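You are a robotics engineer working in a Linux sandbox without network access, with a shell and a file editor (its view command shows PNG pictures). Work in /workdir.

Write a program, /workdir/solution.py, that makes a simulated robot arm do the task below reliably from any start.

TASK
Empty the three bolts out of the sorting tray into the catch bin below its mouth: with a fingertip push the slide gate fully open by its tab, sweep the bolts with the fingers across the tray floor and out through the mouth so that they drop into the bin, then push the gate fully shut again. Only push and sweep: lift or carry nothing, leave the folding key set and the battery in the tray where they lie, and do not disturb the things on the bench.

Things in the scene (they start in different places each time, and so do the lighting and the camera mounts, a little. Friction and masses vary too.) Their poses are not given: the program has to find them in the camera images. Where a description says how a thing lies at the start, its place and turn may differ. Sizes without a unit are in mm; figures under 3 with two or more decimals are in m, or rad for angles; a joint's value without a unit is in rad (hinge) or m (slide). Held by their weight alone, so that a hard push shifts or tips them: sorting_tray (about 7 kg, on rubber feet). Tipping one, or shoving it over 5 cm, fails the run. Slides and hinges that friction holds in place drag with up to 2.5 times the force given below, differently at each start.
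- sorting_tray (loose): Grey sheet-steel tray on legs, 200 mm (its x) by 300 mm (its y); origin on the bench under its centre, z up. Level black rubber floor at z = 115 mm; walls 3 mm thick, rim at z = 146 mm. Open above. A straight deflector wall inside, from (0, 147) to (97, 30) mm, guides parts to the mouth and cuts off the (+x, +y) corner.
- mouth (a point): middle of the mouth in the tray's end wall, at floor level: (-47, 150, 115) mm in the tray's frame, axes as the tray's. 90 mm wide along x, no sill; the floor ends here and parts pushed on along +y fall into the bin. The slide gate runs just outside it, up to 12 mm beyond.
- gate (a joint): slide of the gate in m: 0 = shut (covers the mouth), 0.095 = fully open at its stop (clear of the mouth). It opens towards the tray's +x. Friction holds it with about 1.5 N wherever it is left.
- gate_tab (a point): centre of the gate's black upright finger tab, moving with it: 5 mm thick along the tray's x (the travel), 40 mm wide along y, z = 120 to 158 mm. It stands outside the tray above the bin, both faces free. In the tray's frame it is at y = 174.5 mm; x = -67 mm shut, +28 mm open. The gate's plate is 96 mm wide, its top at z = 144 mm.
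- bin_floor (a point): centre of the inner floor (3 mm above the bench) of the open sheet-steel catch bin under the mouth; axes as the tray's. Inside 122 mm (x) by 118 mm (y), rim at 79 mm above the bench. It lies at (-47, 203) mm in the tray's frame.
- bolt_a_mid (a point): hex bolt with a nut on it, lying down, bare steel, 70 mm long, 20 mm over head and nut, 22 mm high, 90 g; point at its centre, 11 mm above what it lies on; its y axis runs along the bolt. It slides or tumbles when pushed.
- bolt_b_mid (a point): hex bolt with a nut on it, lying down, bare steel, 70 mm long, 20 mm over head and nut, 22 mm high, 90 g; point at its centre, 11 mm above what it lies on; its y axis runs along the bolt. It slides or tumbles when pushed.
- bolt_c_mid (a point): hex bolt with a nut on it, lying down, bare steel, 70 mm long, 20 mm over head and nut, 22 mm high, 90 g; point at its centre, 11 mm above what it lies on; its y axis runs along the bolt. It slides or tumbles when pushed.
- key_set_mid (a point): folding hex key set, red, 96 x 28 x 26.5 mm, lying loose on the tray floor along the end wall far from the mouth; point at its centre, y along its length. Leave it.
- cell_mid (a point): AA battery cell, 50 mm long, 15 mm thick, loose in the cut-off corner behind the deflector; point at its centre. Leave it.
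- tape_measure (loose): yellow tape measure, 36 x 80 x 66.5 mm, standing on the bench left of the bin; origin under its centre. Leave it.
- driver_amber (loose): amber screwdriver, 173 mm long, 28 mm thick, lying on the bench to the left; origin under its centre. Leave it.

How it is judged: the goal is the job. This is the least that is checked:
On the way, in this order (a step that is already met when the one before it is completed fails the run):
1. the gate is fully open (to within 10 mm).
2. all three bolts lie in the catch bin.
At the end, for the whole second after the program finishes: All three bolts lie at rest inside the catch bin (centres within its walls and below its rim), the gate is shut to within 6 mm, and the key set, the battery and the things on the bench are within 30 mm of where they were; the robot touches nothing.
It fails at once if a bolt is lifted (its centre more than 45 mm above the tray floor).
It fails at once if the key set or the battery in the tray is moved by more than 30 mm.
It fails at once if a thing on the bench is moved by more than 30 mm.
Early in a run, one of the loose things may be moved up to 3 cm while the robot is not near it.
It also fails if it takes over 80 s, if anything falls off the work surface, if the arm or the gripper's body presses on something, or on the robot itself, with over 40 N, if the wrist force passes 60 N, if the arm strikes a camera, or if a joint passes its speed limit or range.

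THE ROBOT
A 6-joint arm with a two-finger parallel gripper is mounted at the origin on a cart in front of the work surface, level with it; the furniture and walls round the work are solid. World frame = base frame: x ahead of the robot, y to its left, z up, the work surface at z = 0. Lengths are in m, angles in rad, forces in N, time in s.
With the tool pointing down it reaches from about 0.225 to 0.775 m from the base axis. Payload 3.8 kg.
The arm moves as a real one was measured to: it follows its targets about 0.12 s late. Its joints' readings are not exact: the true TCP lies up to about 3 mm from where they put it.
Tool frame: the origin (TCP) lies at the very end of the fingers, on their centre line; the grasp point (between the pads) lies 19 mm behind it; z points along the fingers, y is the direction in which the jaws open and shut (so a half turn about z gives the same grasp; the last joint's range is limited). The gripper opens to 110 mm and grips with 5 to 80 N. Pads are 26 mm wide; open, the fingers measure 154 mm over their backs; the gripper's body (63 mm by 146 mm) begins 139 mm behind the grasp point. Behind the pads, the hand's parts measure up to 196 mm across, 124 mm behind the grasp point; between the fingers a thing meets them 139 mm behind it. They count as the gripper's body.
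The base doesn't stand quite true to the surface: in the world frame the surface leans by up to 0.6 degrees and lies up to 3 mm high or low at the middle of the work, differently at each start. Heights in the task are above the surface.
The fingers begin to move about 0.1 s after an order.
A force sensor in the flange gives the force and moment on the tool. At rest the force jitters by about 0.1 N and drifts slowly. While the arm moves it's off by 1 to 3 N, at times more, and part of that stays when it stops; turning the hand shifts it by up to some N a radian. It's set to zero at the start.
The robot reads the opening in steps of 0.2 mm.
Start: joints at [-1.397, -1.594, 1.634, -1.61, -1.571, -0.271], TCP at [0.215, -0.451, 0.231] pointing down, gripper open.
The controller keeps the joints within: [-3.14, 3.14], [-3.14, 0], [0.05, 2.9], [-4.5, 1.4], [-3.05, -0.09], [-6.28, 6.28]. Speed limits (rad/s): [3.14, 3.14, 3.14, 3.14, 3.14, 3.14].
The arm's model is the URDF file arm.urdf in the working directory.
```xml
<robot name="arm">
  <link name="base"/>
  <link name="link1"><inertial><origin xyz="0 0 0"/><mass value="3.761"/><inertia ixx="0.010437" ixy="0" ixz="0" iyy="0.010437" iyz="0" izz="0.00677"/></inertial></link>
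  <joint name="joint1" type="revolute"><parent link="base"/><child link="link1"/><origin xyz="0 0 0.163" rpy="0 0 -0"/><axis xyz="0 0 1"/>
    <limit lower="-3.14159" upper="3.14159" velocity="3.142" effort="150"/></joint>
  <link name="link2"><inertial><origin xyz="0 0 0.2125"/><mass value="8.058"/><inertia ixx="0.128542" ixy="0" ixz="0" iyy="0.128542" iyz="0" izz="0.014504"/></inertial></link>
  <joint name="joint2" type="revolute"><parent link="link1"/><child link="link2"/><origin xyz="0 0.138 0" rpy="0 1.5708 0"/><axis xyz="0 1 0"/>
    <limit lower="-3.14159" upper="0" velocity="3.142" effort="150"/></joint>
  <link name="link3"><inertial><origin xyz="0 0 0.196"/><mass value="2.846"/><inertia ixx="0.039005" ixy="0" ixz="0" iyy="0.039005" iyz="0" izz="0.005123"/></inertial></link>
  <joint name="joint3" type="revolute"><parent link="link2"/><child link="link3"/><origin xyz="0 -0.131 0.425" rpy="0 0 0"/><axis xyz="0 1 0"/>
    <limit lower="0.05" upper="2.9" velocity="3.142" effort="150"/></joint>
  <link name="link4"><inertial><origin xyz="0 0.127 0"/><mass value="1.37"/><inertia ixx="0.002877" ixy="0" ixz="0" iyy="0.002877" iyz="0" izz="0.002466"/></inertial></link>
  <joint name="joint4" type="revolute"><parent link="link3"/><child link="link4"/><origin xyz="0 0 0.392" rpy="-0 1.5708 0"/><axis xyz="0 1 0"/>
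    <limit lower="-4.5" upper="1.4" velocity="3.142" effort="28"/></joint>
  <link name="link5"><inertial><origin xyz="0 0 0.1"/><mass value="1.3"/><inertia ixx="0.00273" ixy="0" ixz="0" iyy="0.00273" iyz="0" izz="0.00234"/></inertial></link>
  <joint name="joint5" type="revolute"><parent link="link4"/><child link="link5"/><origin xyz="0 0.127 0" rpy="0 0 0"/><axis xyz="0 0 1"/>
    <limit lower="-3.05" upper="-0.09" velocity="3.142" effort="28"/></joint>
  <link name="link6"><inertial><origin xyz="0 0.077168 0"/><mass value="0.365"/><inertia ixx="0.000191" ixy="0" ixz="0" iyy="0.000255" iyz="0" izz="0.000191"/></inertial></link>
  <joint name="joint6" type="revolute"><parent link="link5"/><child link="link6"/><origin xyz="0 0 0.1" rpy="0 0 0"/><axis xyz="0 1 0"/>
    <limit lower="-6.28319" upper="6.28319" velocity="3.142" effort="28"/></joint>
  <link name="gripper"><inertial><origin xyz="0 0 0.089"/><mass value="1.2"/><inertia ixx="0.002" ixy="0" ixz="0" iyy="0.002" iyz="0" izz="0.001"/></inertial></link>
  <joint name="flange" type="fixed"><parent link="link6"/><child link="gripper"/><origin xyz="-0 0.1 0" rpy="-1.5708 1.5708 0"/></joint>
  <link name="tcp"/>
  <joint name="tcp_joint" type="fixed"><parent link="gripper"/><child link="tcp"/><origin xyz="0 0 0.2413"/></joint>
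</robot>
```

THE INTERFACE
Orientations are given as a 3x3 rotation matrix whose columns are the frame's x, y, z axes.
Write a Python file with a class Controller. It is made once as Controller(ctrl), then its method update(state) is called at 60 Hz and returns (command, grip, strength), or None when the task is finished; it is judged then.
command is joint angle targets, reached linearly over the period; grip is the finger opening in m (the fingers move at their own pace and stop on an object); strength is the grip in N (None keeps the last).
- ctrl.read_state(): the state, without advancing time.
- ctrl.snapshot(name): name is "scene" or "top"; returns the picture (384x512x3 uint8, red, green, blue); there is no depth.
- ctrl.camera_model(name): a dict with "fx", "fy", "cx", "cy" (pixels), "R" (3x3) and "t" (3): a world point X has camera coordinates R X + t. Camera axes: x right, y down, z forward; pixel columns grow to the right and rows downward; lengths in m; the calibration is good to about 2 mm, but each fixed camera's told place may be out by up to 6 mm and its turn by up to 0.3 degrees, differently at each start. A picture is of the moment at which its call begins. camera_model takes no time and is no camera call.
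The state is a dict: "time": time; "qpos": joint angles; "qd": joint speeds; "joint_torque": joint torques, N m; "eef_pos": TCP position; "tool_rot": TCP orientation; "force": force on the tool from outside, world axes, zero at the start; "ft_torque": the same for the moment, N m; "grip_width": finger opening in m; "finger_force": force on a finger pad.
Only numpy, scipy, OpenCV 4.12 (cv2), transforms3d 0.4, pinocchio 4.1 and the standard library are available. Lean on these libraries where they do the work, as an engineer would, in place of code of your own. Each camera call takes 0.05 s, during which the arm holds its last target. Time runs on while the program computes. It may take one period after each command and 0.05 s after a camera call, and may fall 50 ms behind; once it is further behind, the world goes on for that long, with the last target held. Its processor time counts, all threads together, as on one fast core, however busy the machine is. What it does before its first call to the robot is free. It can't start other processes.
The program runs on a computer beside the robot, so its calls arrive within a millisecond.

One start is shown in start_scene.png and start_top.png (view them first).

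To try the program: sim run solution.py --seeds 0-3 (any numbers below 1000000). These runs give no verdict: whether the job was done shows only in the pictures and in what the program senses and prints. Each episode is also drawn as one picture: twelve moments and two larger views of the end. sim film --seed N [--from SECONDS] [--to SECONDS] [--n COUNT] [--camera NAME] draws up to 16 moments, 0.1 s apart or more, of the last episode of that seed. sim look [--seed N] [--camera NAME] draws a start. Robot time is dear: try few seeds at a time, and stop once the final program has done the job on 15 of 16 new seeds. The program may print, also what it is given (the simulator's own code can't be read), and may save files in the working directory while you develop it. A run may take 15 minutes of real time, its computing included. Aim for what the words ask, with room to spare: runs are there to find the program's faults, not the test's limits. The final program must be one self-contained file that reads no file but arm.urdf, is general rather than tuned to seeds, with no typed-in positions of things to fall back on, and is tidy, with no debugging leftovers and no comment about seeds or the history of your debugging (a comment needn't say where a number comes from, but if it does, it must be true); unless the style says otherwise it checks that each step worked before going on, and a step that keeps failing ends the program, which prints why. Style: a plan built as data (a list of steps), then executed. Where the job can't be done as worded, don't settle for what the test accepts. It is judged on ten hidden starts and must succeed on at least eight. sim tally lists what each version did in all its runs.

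```bash
cd /workdir; ls -la; sim --help; nproc; python -V
```

View /workdir/start_scene.png

View /workdir/start_top.png

```text
total 556
drwxr-xr-x  3 agent agent   4096 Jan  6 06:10 .
drwxr-xr-x 23 root  root    4096 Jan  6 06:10 ..
-rw-r--r--  1 agent agent   2853 Jan  1  1970 arm.urdf
drwxr-xr-x  2 agent agent   4096 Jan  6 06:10 pics
-rw-r--r--  1 agent agent 262340 Jan  1  1970 start_scene.png
-rw-r--r--  1 agent agent 283027 Jan  1  1970 start_top.png
usage: sim [-h] {run,look,film,tally} ...

positional arguments:
  {run,look,film,tally}

options:
  -h, --help            show this help message and exit
4
Python 3.13.15
```

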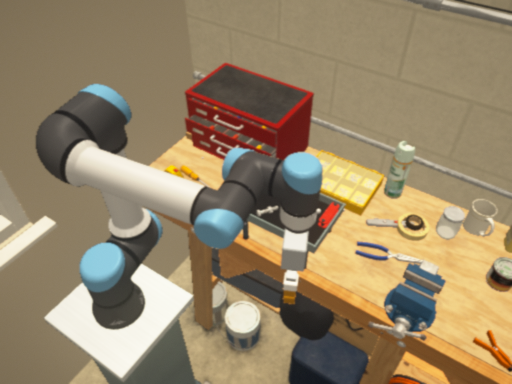

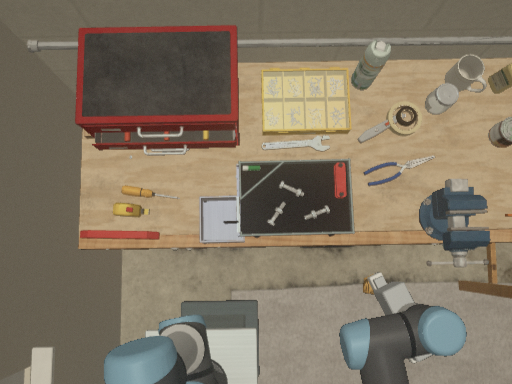

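```bash
cd /workdir; ls pics; for c in run look film tally; do sim $c --help; done; cat arm.urdf | head -5
python -c "
import cv2
a=cv2.imread('start_top.png');print(a.shape)
cv2.imwrite('z.png',cv2.resize(a[140:260,185:370],None,fx=6,fy=6,interpolation=cv2.INTER_CUBIC))"
```

View /workdir/z.png

```text
usage: sim run [-h] [--seeds SEEDS] [--film] program

positional arguments:
  program

options:
  -h, --help     show this help message and exit
  --seeds SEEDS
  --film
usage: sim look [-h] [--seed SEED] [--camera CAMERA]

options:
  -h, --help       show this help message and exit
  --seed SEED
  --camera CAMERA
usage: sim film [-h] [--seed SEED] [--from START] [--to STOP] [--n N]
                [--camera CAMERA]

options:
  -h, --help       show this help message and exit
  --seed SEED
  --from START
  --to STOP
  --n N
  --camera CAMERA
usage: sim tally [-h] [program]

positional arguments:
  program

options:
  -h, --help  show this help message and exit
<robot name="arm">
  <link name="base"/>
  <link name="link1"><inertial><origin xyz="0 0 0"/><mass value="3.761"/><inertia ixx="0.010437" ixy="0" ixz="0" iyy="0.010437" iyz="0" izz="0.00677"/></inertial></link>
  <joint name="joint1" type="revolute"><parent link="base"/><child link="link1"/><origin xyz="0 0 0.163" rpy="0 0 -0"/><axis xyz="0 0 1"/>
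    <limit lower="-3.14159" upper="3.14159" velocity="3.142" effort="150"/></joint>
(384, 512, 3)
```

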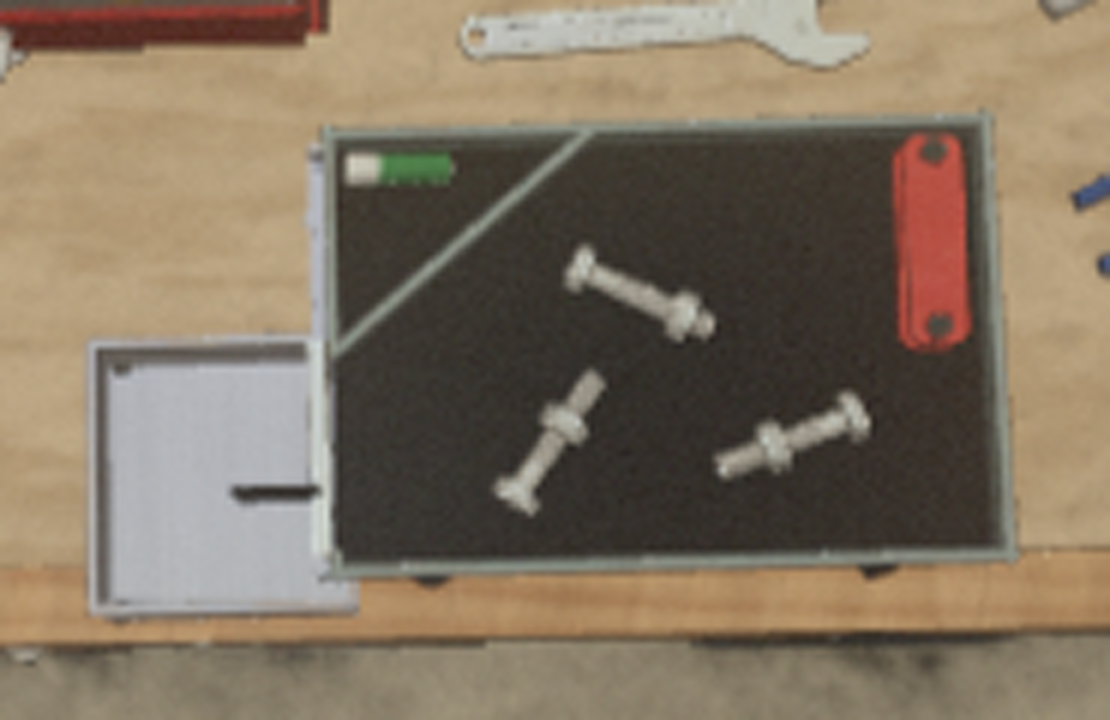

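```bash
cd /workdir; mkdir -p data; cat > probe.py <<'E'
import numpy as np, pickle, os, glob
class Controller:
    def __init__(s, ctrl):
        s.c=ctrl
    def update(s, st):
        d={n:(s.c.snapshot(n), s.c.camera_model(n)) for n in ("top","scene")}
        d['st']=st
        k=len(glob.glob('data/*.pkl'))
        pickle.dump(d,open('data/p%d_%d.pkl'%(k,os.getpid()),'wb'))
        print(d['top'][1], d['scene'][1], st)
        return None
E
time sim run probe.py --seeds 0-5; ls data pics; sim look --seed 1; sim look --seed 1 --camera xx
```

```text
seed 0: ran (1.4 s)
  peaks (forces smoothed over 0.04 s; joint_speed as a share of its limit): {'wrist_N': 0.02, 'joint_speed': 0.0}
  printed:
    {'fx': 474.481041133094, 'fy': 474.481041133094, 'cx': 248.386833650593, 'cy': 193.25003215300788, 'R': array([[ 0.00261881, -0.99999083, -0.00338714],
           [-0.98787772, -0.00206133, -0.15522033],
           [ 0.15521193,  0.00375257, -0.98787407]]), 't': array([-0.11556058,  0.54889691,  1.33912299])} {'fx': 441.73224929169635, 'fy': 441.73224929169635, 'cx': 255.18372246816165, 'cy': 193.6021916545742, 'R': array([[ 0.5362911 , -0.84353238, -0.02906839],
           [-0.61880307, -0.3695273 , -0.6932044 ],
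           [ 0.57399879,  0.38974696, -0.72015463]]), 't': array([-0.39231524,  0.33642841,  1.31860058])} {'time': 0.0, 'qpos': array([-1.397328, -1.59432 ,  1.63386 , -1.610292, -1.5708  , -0.27138 ]), 'qd': array([ 1.34379488e-03, -5.88179827e-04, -2.33253729e-03, -4.88733296e-04,
           -2.08331821e-03, -8.70709416e-06]), 'joint_torque': array([-8.91579744e-02, -2.31519584e+01, -2.45760916e+01, -2.84202106e+00,
           -1.78228463e-02,  8.09591397e-03]), 'eef_pos': array([ 0.21512582, -0.45132465,  0.23108234]), 'tool_rot': array([[-4.30320973e-01,  9.02675944e-01, -1.12688674e-05],
           [ 9.02675943e-01,  4.30320973e-01,  4.30275471e-05],
           [ 4.36891617e-05,  8.34352048e-06, -9.99999999e-01]]), 'force': array([0., 0., 0.]), 'ft_torque': array([-6.89360063e-05, -9.69951632e-04,  5.86733829e-04]), 'finger_force': 0.0, 'grip_width': 0.11044000000000001}
seed 1: ran (1.4 s)
  peaks (forces smoothed over 0.04 s; joint_speed as a share of its limit): {'wrist_N': 0.03, 'joint_speed': 0.0}
  printed:
    {'fx': 474.481041133094, 'fy': 474.481041133094, 'cx': 248.386833650593, 'cy': 193.25003215300788, 'R': array([[-0.01911876, -0.99980535,  0.00487158],
           [-0.99224286,  0.01837507, -0.122949  ],
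           [ 0.12283555, -0.00718442, -0.99240103]]), 't': array([-0.12173529,  0.51773816,  1.34784055])} {'fx': 441.73224929169635, 'fy': 441.73224929169635, 'cx': 255.18372246816165, 'cy': 193.6021916545742, 'R': array([[ 0.55076526, -0.83462393, -0.00778   ],
           [-0.60453308, -0.39246756, -0.69318754],
           [ 0.57549751,  0.38648688, -0.72071527]]), 't': array([-0.3986934 ,  0.35742462,  1.30015194])} {'time': 0.0, 'qpos': array([-1.397292, -1.594284,  1.633812, -1.610328, -1.570788, -0.271284]), 'qd': array([-0.00061509,  0.00045738, -0.00257372,  0.0003984 ,  0.00133376,
            0.00163305]), 'joint_torque': array([ 2.04307128e-01, -2.33760999e+01, -2.45491798e+01, -2.82683022e+00,
            2.81287177e-02,  1.88508357e-02]), 'eef_pos': array([ 0.2151516 , -0.45134759,  0.2310922 ]), 'tool_rot': array([[-4.30266812e-01,  9.02701762e-01,  8.83589930e-06],
           [ 9.02701762e-01,  4.30266812e-01, -2.18055785e-06],
           [-5.77018764e-06,  7.03796019e-06, -1.00000000e+00]]), 'force': array([0., 0., 0.]), 'ft_torque': array([0.01124229, 0.00749443, 0.00423622]), 'finger_force': 0.0, 'grip_width': 0.11044000000000001}
seed 2: ran (1.4 s)
  peaks (forces smoothed over 0.04 s; joint_speed as a share of its limit): {'wrist_N': 0.04, 'joint_speed': 0.0}
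  printed:
    {'fx': 474.481041133094, 'fy': 474.481041133094, 'cx': 248.386833650593, 'cy': 193.25003215300788, 'R': array([[-0.02912555, -0.99947461, -0.01422014],
           [-0.98779706,  0.03095694, -0.15263893],
           [ 0.15299894,  0.00960092, -0.98817971]]), 't': array([-0.11010131,  0.53644694,  1.36409958])} {'fx': 441.73224929169635, 'fy': 441.73224929169635, 'cx': 255.18372246816165, 'cy': 193.6021916545742, 'R': array([[ 0.55391884, -0.83256184, -0.00383272],
           [-0.59890807, -0.3952584 , -0.69647679],
           [ 0.57834509,  0.38808707, -0.71756908]]), 't': array([-0.40576728,  0.3254892 ,  1.32263491])} {'time': 0.0, 'qpos': array([-1.397244, -1.594284,  1.633824, -1.610292, -1.570836, -0.271248]), 'qd': array([-0.00042884, -0.00059877,  0.00187226,  0.00015864,  0.00167499,
           -0.00197574]), 'joint_torque': array([-1.56100472e-01, -2.31522942e+01, -2.45796700e+01, -2.84498342e+00,
           -2.16667603e-02, -1.45710952e-02]), 'eef_pos': array([ 0.21515427, -0.45132377,  0.2310827 ]), 'tool_rot': array([[-4.30277644e-01,  9.02696597e-01, -4.67316737e-05],
           [ 9.02696597e-01,  4.30277646e-01,  3.68100342e-05],
           [ 5.33358871e-05, -2.63459881e-05, -9.99999998e-01]]), 'force': array([0., 0., 0.]), 'ft_torque': array([-0.00017258,  0.00163326,  0.00123163]), 'finger_force': 0.0, 'grip_width': 0.11044000000000001}
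seed 3: ran (1.4 s)
  peaks (forces smoothed over 0.04 s; joint_speed as a share of its limit): {'wrist_N': 0.03, 'joint_speed': 0.0}
  printed:
    {'fx': 474.481041133094, 'fy': 474.481041133094, 'cx': 248.386833650593, 'cy': 193.25003215300788, 'R': array([[-0.01234084, -0.99989641, -0.00740819],
           [-0.98889001,  0.01330192, -0.14805272],
           [ 0.14813593,  0.00549879, -0.98895172]]), 't': array([-0.11985201,  0.53006335,  1.35726511])} {'fx': 441.73224929169635, 'fy': 441.73224929169635, 'cx': 255.18372246816165, 'cy': 193.6021916545742, 'R': array([[ 0.58078834, -0.81372676,  0.0231014 ],
           [-0.57001478, -0.42677407, -0.70210187],
           [ 0.58117816,  0.39460444, -0.71170168]]), 't': array([-0.40103188,  0.32476957,  1.31344748])} {'time': 0.0, 'qpos': array([-1.39728 , -1.594284,  1.633788, -1.610292, -1.57074 , -0.271296]), 'qd': array([-0.00067175,  0.00114611,  0.00012209,  0.00114363, -0.00023766,
           -0.00104056]), 'joint_torque': array([-2.54820454e-01, -2.34131198e+01, -2.45645319e+01, -2.80819589e+00,
           -3.15179974e-02, -2.84656507e-03]), 'eef_pos': array([ 0.21517251, -0.45133851,  0.2311004 ]), 'tool_rot': array([[-4.30288476e-01,  9.02691433e-01,  5.40433834e-05],
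           [ 9.02691435e-01,  4.30288476e-01,  1.79264063e-05],
           [-7.07223170e-06,  5.64980254e-05, -9.99999998e-01]]), 'force': array([0., 0., 0.]), 'ft_torque': array([-0.00885043,  0.00138622,  0.00674691]), 'finger_force': 0.0, 'grip_width': 0.11044000000000001}
seed 4: ran (1.4 s)
  peaks (forces smoothed over 0.04 s; joint_speed as a share of its limit): {'wrist_N': 0.03, 'joint_speed': 0.0}
  printed:
    {'fx': 474.481041133094, 'fy': 474.481041133094, 'cx': 248.386833650593, 'cy': 193.25003215300788, 'R': array([[-0.03209625, -0.99947329,  0.00479211],
           [-0.98776788,  0.03098763, -0.1528214 ],
           [ 0.15259241, -0.00963849, -0.9882422 ]]), 't': array([-0.1162422 ,  0.55796348,  1.33084739])} {'fx': 441.73224929169635, 'fy': 441.73224929169635, 'cx': 255.18372246816165, 'cy': 193.6021916545742, 'R': array([[ 0.5469566 , -0.83715871,  0.00194209],
           [-0.61566577, -0.40381426, -0.67667548],
           [ 0.56726901,  0.36891644, -0.73627884]]), 't': array([-0.40383197,  0.33969989,  1.32320114])} {'time': 0.0, 'qpos': array([-1.39728 , -1.594284,  1.633824, -1.610268, -1.570788, -0.271308]), 'qd': array([-0.00032486,  0.00082774, -0.00062449, -0.00130466, -0.00104794,
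            0.00020463]), 'joint_torque': array([ 1.72918620e-01, -2.34790388e+01, -2.45590988e+01, -2.81800612e+00,
           -1.61154201e-02, -1.10072530e-02]), 'eef_pos': array([ 0.21515275, -0.45132062,  0.2310803 ]), 'tool_rot': array([[-4.30299309e-01,  9.02686272e-01, -3.59465378e-06],
           [ 9.02686269e-01,  4.30299308e-01,  6.87383799e-05],
           [ 6.35959689e-05,  2.63332327e-05, -9.99999998e-01]]), 'force': array([0., 0., 0.]), 'ft_torque': array([ 0.00157   , -0.00293642,  0.013741  ]), 'finger_force': 0.0, 'grip_width': 0.11044000000000001}
seed 5: ran (1.4 s)
  peaks (forces smoothed over 0.04 s; joint_speed as a share of its limit): {'wrist_N': 0.03, 'joint_speed': 0.0}
  printed:
    {'fx': 474.481041133094, 'fy': 474.481041133094, 'cx': 248.386833650593, 'cy': 193.25003215300788, 'R': array([[-0.02011962, -0.99976863, -0.00760813],
           [-0.98623529,  0.02109526, -0.16399676],
           [ 0.16411931,  0.00420385, -0.98643154]]), 't': array([-0.11869082,  0.54247979,  1.35788501])} {'fx': 441.73224929169635, 'fy': 441.73224929169635, 'cx': 255.18372246816165, 'cy': 193.6021916545742, 'R': array([[ 0.53597339, -0.84407202, -0.01658201],
           [-0.60196296, -0.36831888, -0.70850674],
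           [ 0.59192325,  0.38972251, -0.7055092 ]]), 't': array([-0.38949889,  0.37111885,  1.29313216])} {'time': 0.0, 'qpos': array([-1.39728 , -1.59432 ,  1.633812, -1.610352, -1.570776, -0.271344]), 'qd': array([ 0.00051861,  0.00206505, -0.00099653, -0.00219953,  0.00059386,
           -0.00011506]), 'joint_torque': array([-1.52343690e-01, -2.31207866e+01, -2.46113785e+01, -2.83268975e+00,
           -4.08585687e-02,  9.36293365e-03]), 'eef_pos': array([ 0.21516204, -0.45134995,  0.23111194]), 'tool_rot': array([[-4.30331805e-01,  9.02670780e-01,  3.10145468e-05],
           [ 9.02670778e-01,  4.30331806e-01, -5.92077150e-05],
           [-6.67916202e-05,  2.51696219e-06, -9.99999998e-01]]), 'force': array([0., 0., 0.]), 'ft_torque': array([-0.01322421, -0.0046511 , -0.00112821]), 'finger_force': 0.0, 'grip_width': 0.11044000000000001}
6 run
data:
p0_939.pkl
p1_940.pkl
p2_941.pkl
p3_943.pkl
p4_977.pkl
p5_980.pkl

pics:
picture: /workdir/pics/look_1.png

real	0m20.276s
user	0m0.062s
sys	0m0.016s
refused: cameras: scene, top
```

```bash
cd /workdir; ls -R run pics; cat > m.py <<'E'
import pickle,glob,cv2,numpy as np
ims=[];sc=[]
for f in sorted(glob.glob('data/p*.pkl')):
    d=pickle.load(open(f,'rb'))
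    im,c=d['top']
    print(-c['R'].T@c['t'], -d['scene'][1]['R'].T@d['scene'][1]['t'])
    ims.append(cv2.resize(im[110:280,150:400,::-1],None,fx=2.6,fy=2.6,interpolation=cv2.INTER_CUBIC))
    sc.append(d['scene'][0][:,:,::-1])
cv2.imwrite('z.png',np.vstack([np.hstack(ims[i:i+2]) for i in (0,2,4)]))
cv2.imwrite('z2.png',np.vstack([np.hstack(sc[i:i+3]) for i in (0,3)]))
E
python m.py
```

View /workdir/z.png

View /workdir/pics/look_1.png

```text
pics:
look_1.png
[ 0.3346978  -0.11945322  1.40769342] [-0.33829704 -0.72053169  1.171406  ]
[ 0.32163555 -0.13435378  1.4198591 ] [-0.3453089  -0.70601935  1.1720685 ]
[ 0.34583183 -0.12154162  1.40184679] [-0.31257273 -0.69497315  1.18169981]
[ 0.31798816 -0.13974683  1.42829257] [-0.34523915 -0.72247152  1.1742224 ]
[ 0.34433025 -0.12064358  1.40102536] [-0.32059084 -0.68904645  1.20489586]
[ 0.30976955 -0.13581546  1.42752251] [-0.33327415 -0.69603775  1.16879817]
ls: cannot access 'run': No such file or directory
```

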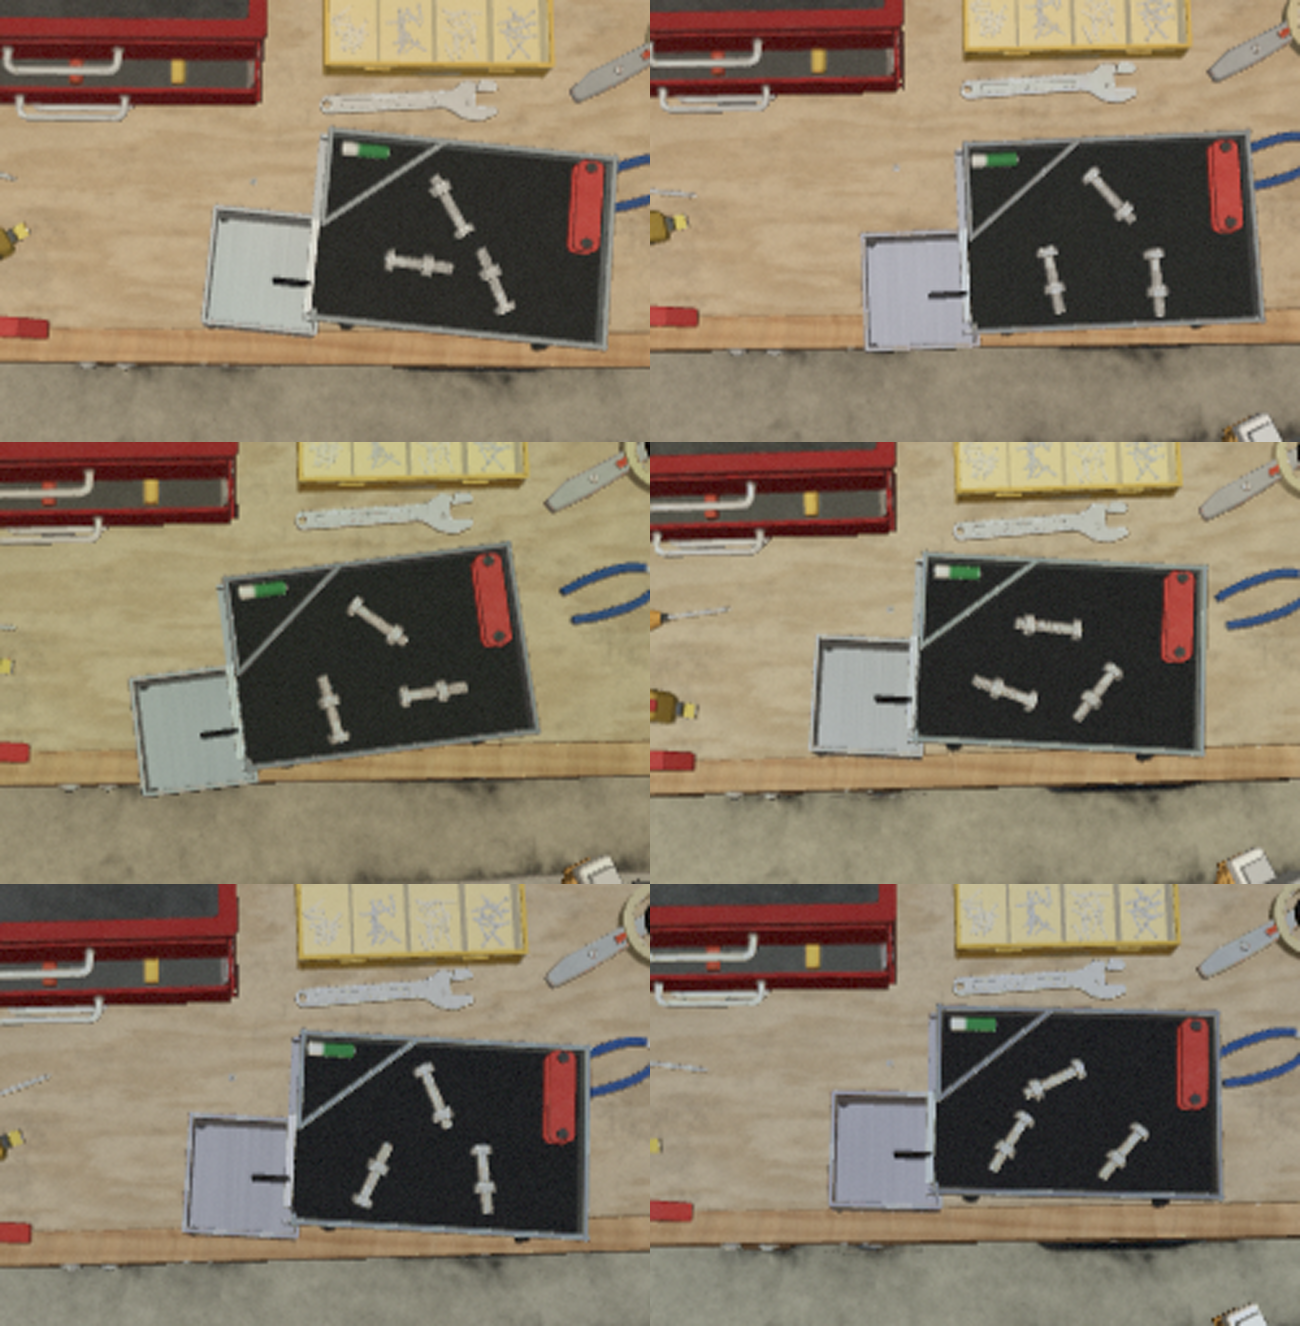

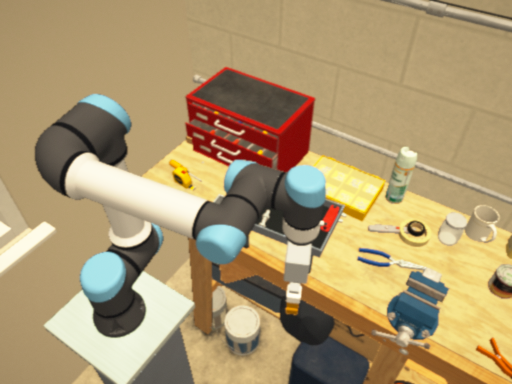

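```bash
cd /workdir; cat > probe2.py <<'E'
import numpy as np, pickle, pinocchio as pin, cv2
from scipy.optimize import least_squares
class Controller:
    def __init__(s, ctrl):
        s.c=ctrl; s.m=pin.buildModelFromUrdf('arm.urdf'); s.d=s.m.createData(); s.f=s.m.getFrameId('tcp')
        q0=np.array([-1.397,-1.594,1.634,-1.61,-1.571,-0.271])
        R=np.array([[0,0,1.],[0,1,0],[-1,0,0]])
        s.q=s.ik(np.array([-0.6,-2.0,1.2,-2.3,-1.57,0]),np.array([0.38,-0.13,1.0]),R@np.eye(3))
        print(s.q)
        s.g=s.run()
    def ik(s,q0,p,R):
        def r(q):
            pin.framesForwardKinematics(s.m,s.d,q);T=s.d.oMf[s.f]
            return np.r_[T.translation-p,T.rotation[:,2]-R[:,2],T.rotation[2,1],1e-4*(q-q0)]
        o=least_squares(r,q0,bounds=([-3,-3,.1,-4.4,-3,-6],[3,0,2.8,1.3,-.1,6]));print(o.cost);return o.x
    def go(s,q,T,g):
        q0=s.st['qpos'].copy();n=int(T*60)
        for i in range(n+30):
            u=min(1,(i+1)/n);yield q0+(q-q0)*(10*u**3-15*u**4+6*u**5),g,None
    def run(s):
        out=[]
        for dq,T,g in((0,2.5,0.11),(0,1.5,0.0),(np.pi/2,1.5,0.0)):
            q=s.q.copy();q[5]+=dq
            yield from s.go(q,T,g)
            out.append((s.c.snapshot('top'),s.c.snapshot('scene'),s.c.camera_model('top'),s.st))
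        pickle.dump(out,open('data/grip.pkl','wb'))
    def update(s, st):
        s.st=st
        return next(s.g,None)
E
python -c "
import probe2;probe2.Controller(None)"
```

```text
0.00572866360295315
[-1.48781996e+00 -1.79713469e+00  8.29454617e-01 -2.17391911e+00
 -1.00000000e-01 -4.49101363e-06]
```

```bash
cd /workdir; sed -i 's/\[0.38,-0.13,1.0\]/[0.54,-0.13,0.95]/' probe2.py; python -c "
import probe2;probe2.Controller(None)"
```

```text
9.06811353865291e-09
[-1.17898337e+00 -1.77738808e+00  1.01393044e+00 -2.37814236e+00
 -3.91816655e-01 -3.67383088e-06]
```

```bash
cd /workdir; sim run probe2.py --seeds 0; python -c "
import pickle,cv2,numpy as np
o=pickle.load(open('data/grip.pkl','rb'))
ims=[]
for t,s,c,st in o:
    X=c['R']@st['eef_pos']+c['t'];u=c['fx']*X[0]/X[2]+c['cx'];v=c['fy']*X[1]/X[2]+c['cy'];print(u,v,X[2]/c['fx']*1000,st['grip_width'])
    ims.append(cv2.resize(t[0:280,150:350,::-1],None,fx=3,fy=3,interpolation=cv2.INTER_CUBIC))
cv2.imwrite('z.png',np.hstack(ims))"; ls pics
```

View /workdir/z.png

```text
seed 0: ran (8.6 s)
  peaks (forces smoothed over 0.04 s; joint_speed as a share of its limit): {'wrist_N': 1.16, 'joint_speed': 0.61}
  printed:
    9.06811353865291e-09
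    [-1.17898337e+00 -1.77738808e+00  1.01393044e+00 -2.37814236e+00
     -3.91816655e-01 -3.67383088e-06]
seed 0 drawn, picture: /workdir/pics/film_7_0.png
1 run
260.7560719901013 64.07973966605945 1.019993002984655 0.11
260.7533406221217 64.10288299501335 1.019933673528007 0.00044
260.74424613606897 64.08347591387695 1.0199568941423438 0.00044
film_7_0.png
look_1.png
```

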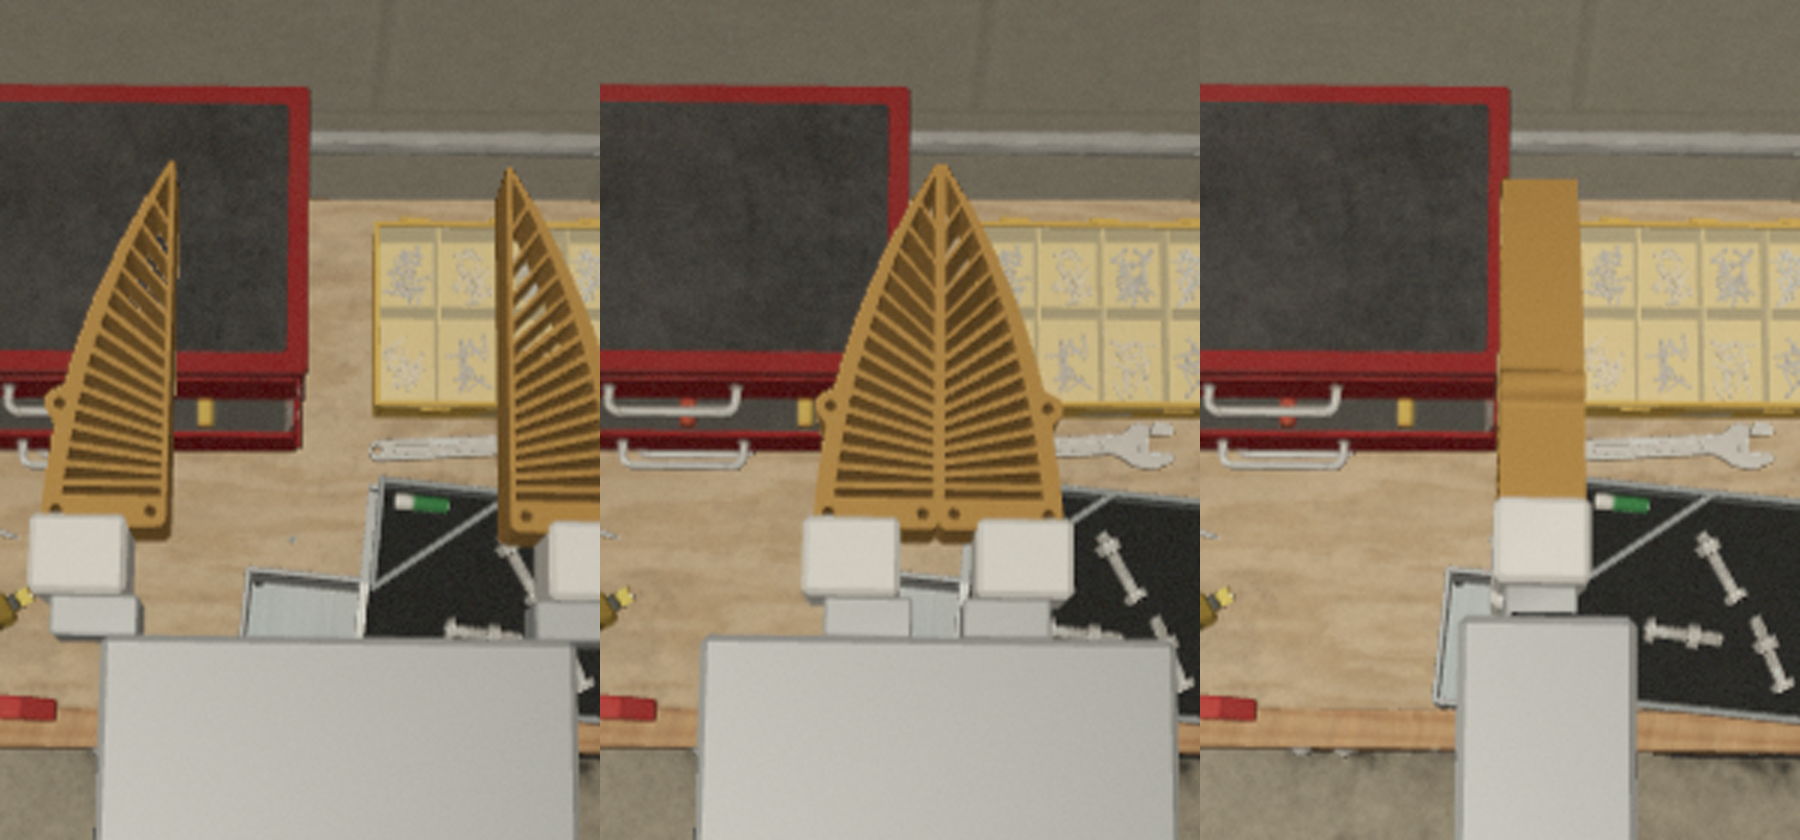

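```bash
cd /workdir; cat > vis.py <<'E'
import cv2, numpy as np
from scipy.ndimage import map_coordinates
from scipy.optimize import minimize
FLOOR_Z, RIM_Z = 0.115, 0.146
def rot(a):
    return np.array([[np.cos(a), -np.sin(a)], [np.sin(a), np.cos(a)]])
class View:
    def __init__(s, image, cam):
        s.image=image.astype(np.float32); s.cam=cam
    def pixels(s, xy, z):
        c=s.cam
        X=xy@c['R'][:,:2].T+z*c['R'][:,2]+c['t']
        return c['fx']*X[...,0]/X[...,2]+c['cx'], c['fy']*X[...,1]/X[...,2]+c['cy']
    def sample(s, xy, z):
        u,v=s.pixels(xy,z)
        return cv2.remap(s.image,u.astype(np.float32),v.astype(np.float32),cv2.INTER_CUBIC)
def grid(x0,x1,y0,y1,st):
    return np.stack(np.meshgrid(np.arange(x0,x1,st),np.arange(y0,y1,st),indexing='ij'),-1)
E
cat > m.py <<'E'
from vis import *
import pickle,glob
import sys
outs=[]
for f in sorted(glob.glob('data/p*.pkl')):
    v=View(*pickle.load(open(f,'rb'))['top'])
    g=grid(.25,.8,-.55,.3,.002)
    im=v.sample(g,RIM_Z)
    val=cv2.GaussianBlur(im.max(2),(0,0),1)
    m=(val<65).astype(np.uint8)
    n,l,st,ce=cv2.connectedComponentsWithStats(m)
    k=1+np.argmax(st[1:,4])
    r=cv2.minAreaRect((g[l==k]*1000).astype(np.float32));print(r,st[k,4],np.median(val[l==k]))
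    a=np.radians((r[2]+45)%90-45);c=np.array(r[0])/1000
    G=grid(-.12,.12,-.17,.28,.001)
    I=v.sample(G@rot(a).T+c,RIM_Z)
    np.set_printoptions(linewidth=200)
    g=I.mean(2)
    print('-x',g[12:32,60:280].mean(1).astype(int));print('+x',g[208:228,90:180].mean(1).astype(int))
    print('-y',g[30:100,12:32].mean(0).astype(int));print('+y',g[130:190,308:328].mean(0).astype(int))
    outs.append(np.clip(I[::-1,::-1,::-1],0,255))
cv2.imwrite('z.png',cv2.resize(np.vstack([np.hstack(outs[i:i+2]) for i in (0,2,4)]),None,fx=1.6,fy=1.6))
E
python m.py
```

View /workdir/z.png

```text
((512.7725219726562, -325.0862731933594), (288.3448181152344, 184.8459930419922), 84.2007827758789) 9899 44.239445
-x [139 136 133 130 125 116 110 111 122 137 146 144 131 110  86  65  49  41  39  41]
+x [ 40  42  47  55  63  68  70  75  89 109 129 142 146 146 146 149 152 156 157 158]
-y [144 141 143 148 152 148 132 112  96  88  87  85  80  70  59  49  44  42  42  41]
+y [ 38  47  70 103 133 149 150 147 150 159 172 180 183 183 183 181 175 168 162 159]
((494.85076904296875, -337.22344970703125), (186.0341796875, 291.4826965332031), 1.7899105548858643) 10074 43.71484
-x [143 144 144 143 139 133 128 127 133 140 140 131 114  92  70  53  43  41  43  46]
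+x [ 41  42  44  49  52  56  61  72  92 115 131 139 139 140 144 150 155 158 158 157]
-y [157 154 147 141 141 144 142 131 111  89  73  64  61  61  58  53  48  44  42  42]
+y [ 38  37  45  68 101 129 140 134 126 126 140 159 173 179 179 179 176 170 163 158]
((503.80889892578125, -255.13059997558594), (187.23519897460938, 290.8885803222656), 6.254032611846924) 10165 40.53512
-x [132 131 131 130 127 120 114 112 116 122 124 118 103  84  65  50  40  36  36  37]
+x [ 37  39  42  46  49  52  61  78  97 113 121 125 129 135 142 147 150 151 151 150]
-y [146 146 145 141 136 132 130 129 122 108  89  71  60  55  53  50  47  43  40  38]
+y [ 37  34  33  42  63  92 116 126 123 119 122 132 145 154 158 158 158 157 155 154]
((519.1097412109375, -286.12884521484375), (288.1194763183594, 186.7633056640625), 85.42607879638672) 10041 38.011497
-x [127 125 125 122 113 105 104 115 132 144 145 135 115  91  68  50  38  34  35  36]
+x [ 36  40  46  52  55  54  61  80 105 129 143 147 147 149 151 155 158 160 160 159]
-y [158 152 143 135 137 147 150 141 126 110 104 100  89  76  61  49  42  37  35  35]
+y [ 33  32  40  63  97 128 147 153 153 156 161 167 170 170 169 167 166 165 163 163]
((498.81488037109375, -319.02703857421875), (291.3327331542969, 186.4512176513672), 85.08343505859375) 10211 34.288242
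-x [128 128 129 128 123 115 111 114 124 134 138 133 119  98  74  53  38  30  29  31]
+x [ 31  35  43  50  55  59  68  87 108 125 134 137 138 139 140 143 145 145 146 147]
-y [142 142 141 139 137 138 141 134 119 100  81  70  61  57  56  51  44  37  33  32]
+y [ 30  27  32  55  88 120 137 140 136 136 140 148 154 157 157 157 155 152 150 148]
((519.6837158203125, -307.9073486328125), (291.6068420410156, 186.8905792236328), 87.70938873291016) 10244 34.681995
-x [119 124 130 131 123 110 102 103 111 121 127 124 111  92  70  51  38  30  29  31]
+x [ 33  38  43  46  44  45  61  84 107 123 128 129 132 135 138 141 143 145 146 147]
-y [145 146 144 140 135 130 129 128 125 120 104  84  64  50  45  43  39  36  34  32]
+y [ 33  30  26  38  68 102 127 132 130 136 143 150 155 157 157 156 155 154 153 153]
[ WARN:0@0.843] global loadsave.cpp:1063 imwrite_ Unsupported depth image for selected encoder is fallbacked to CV_8U.
```

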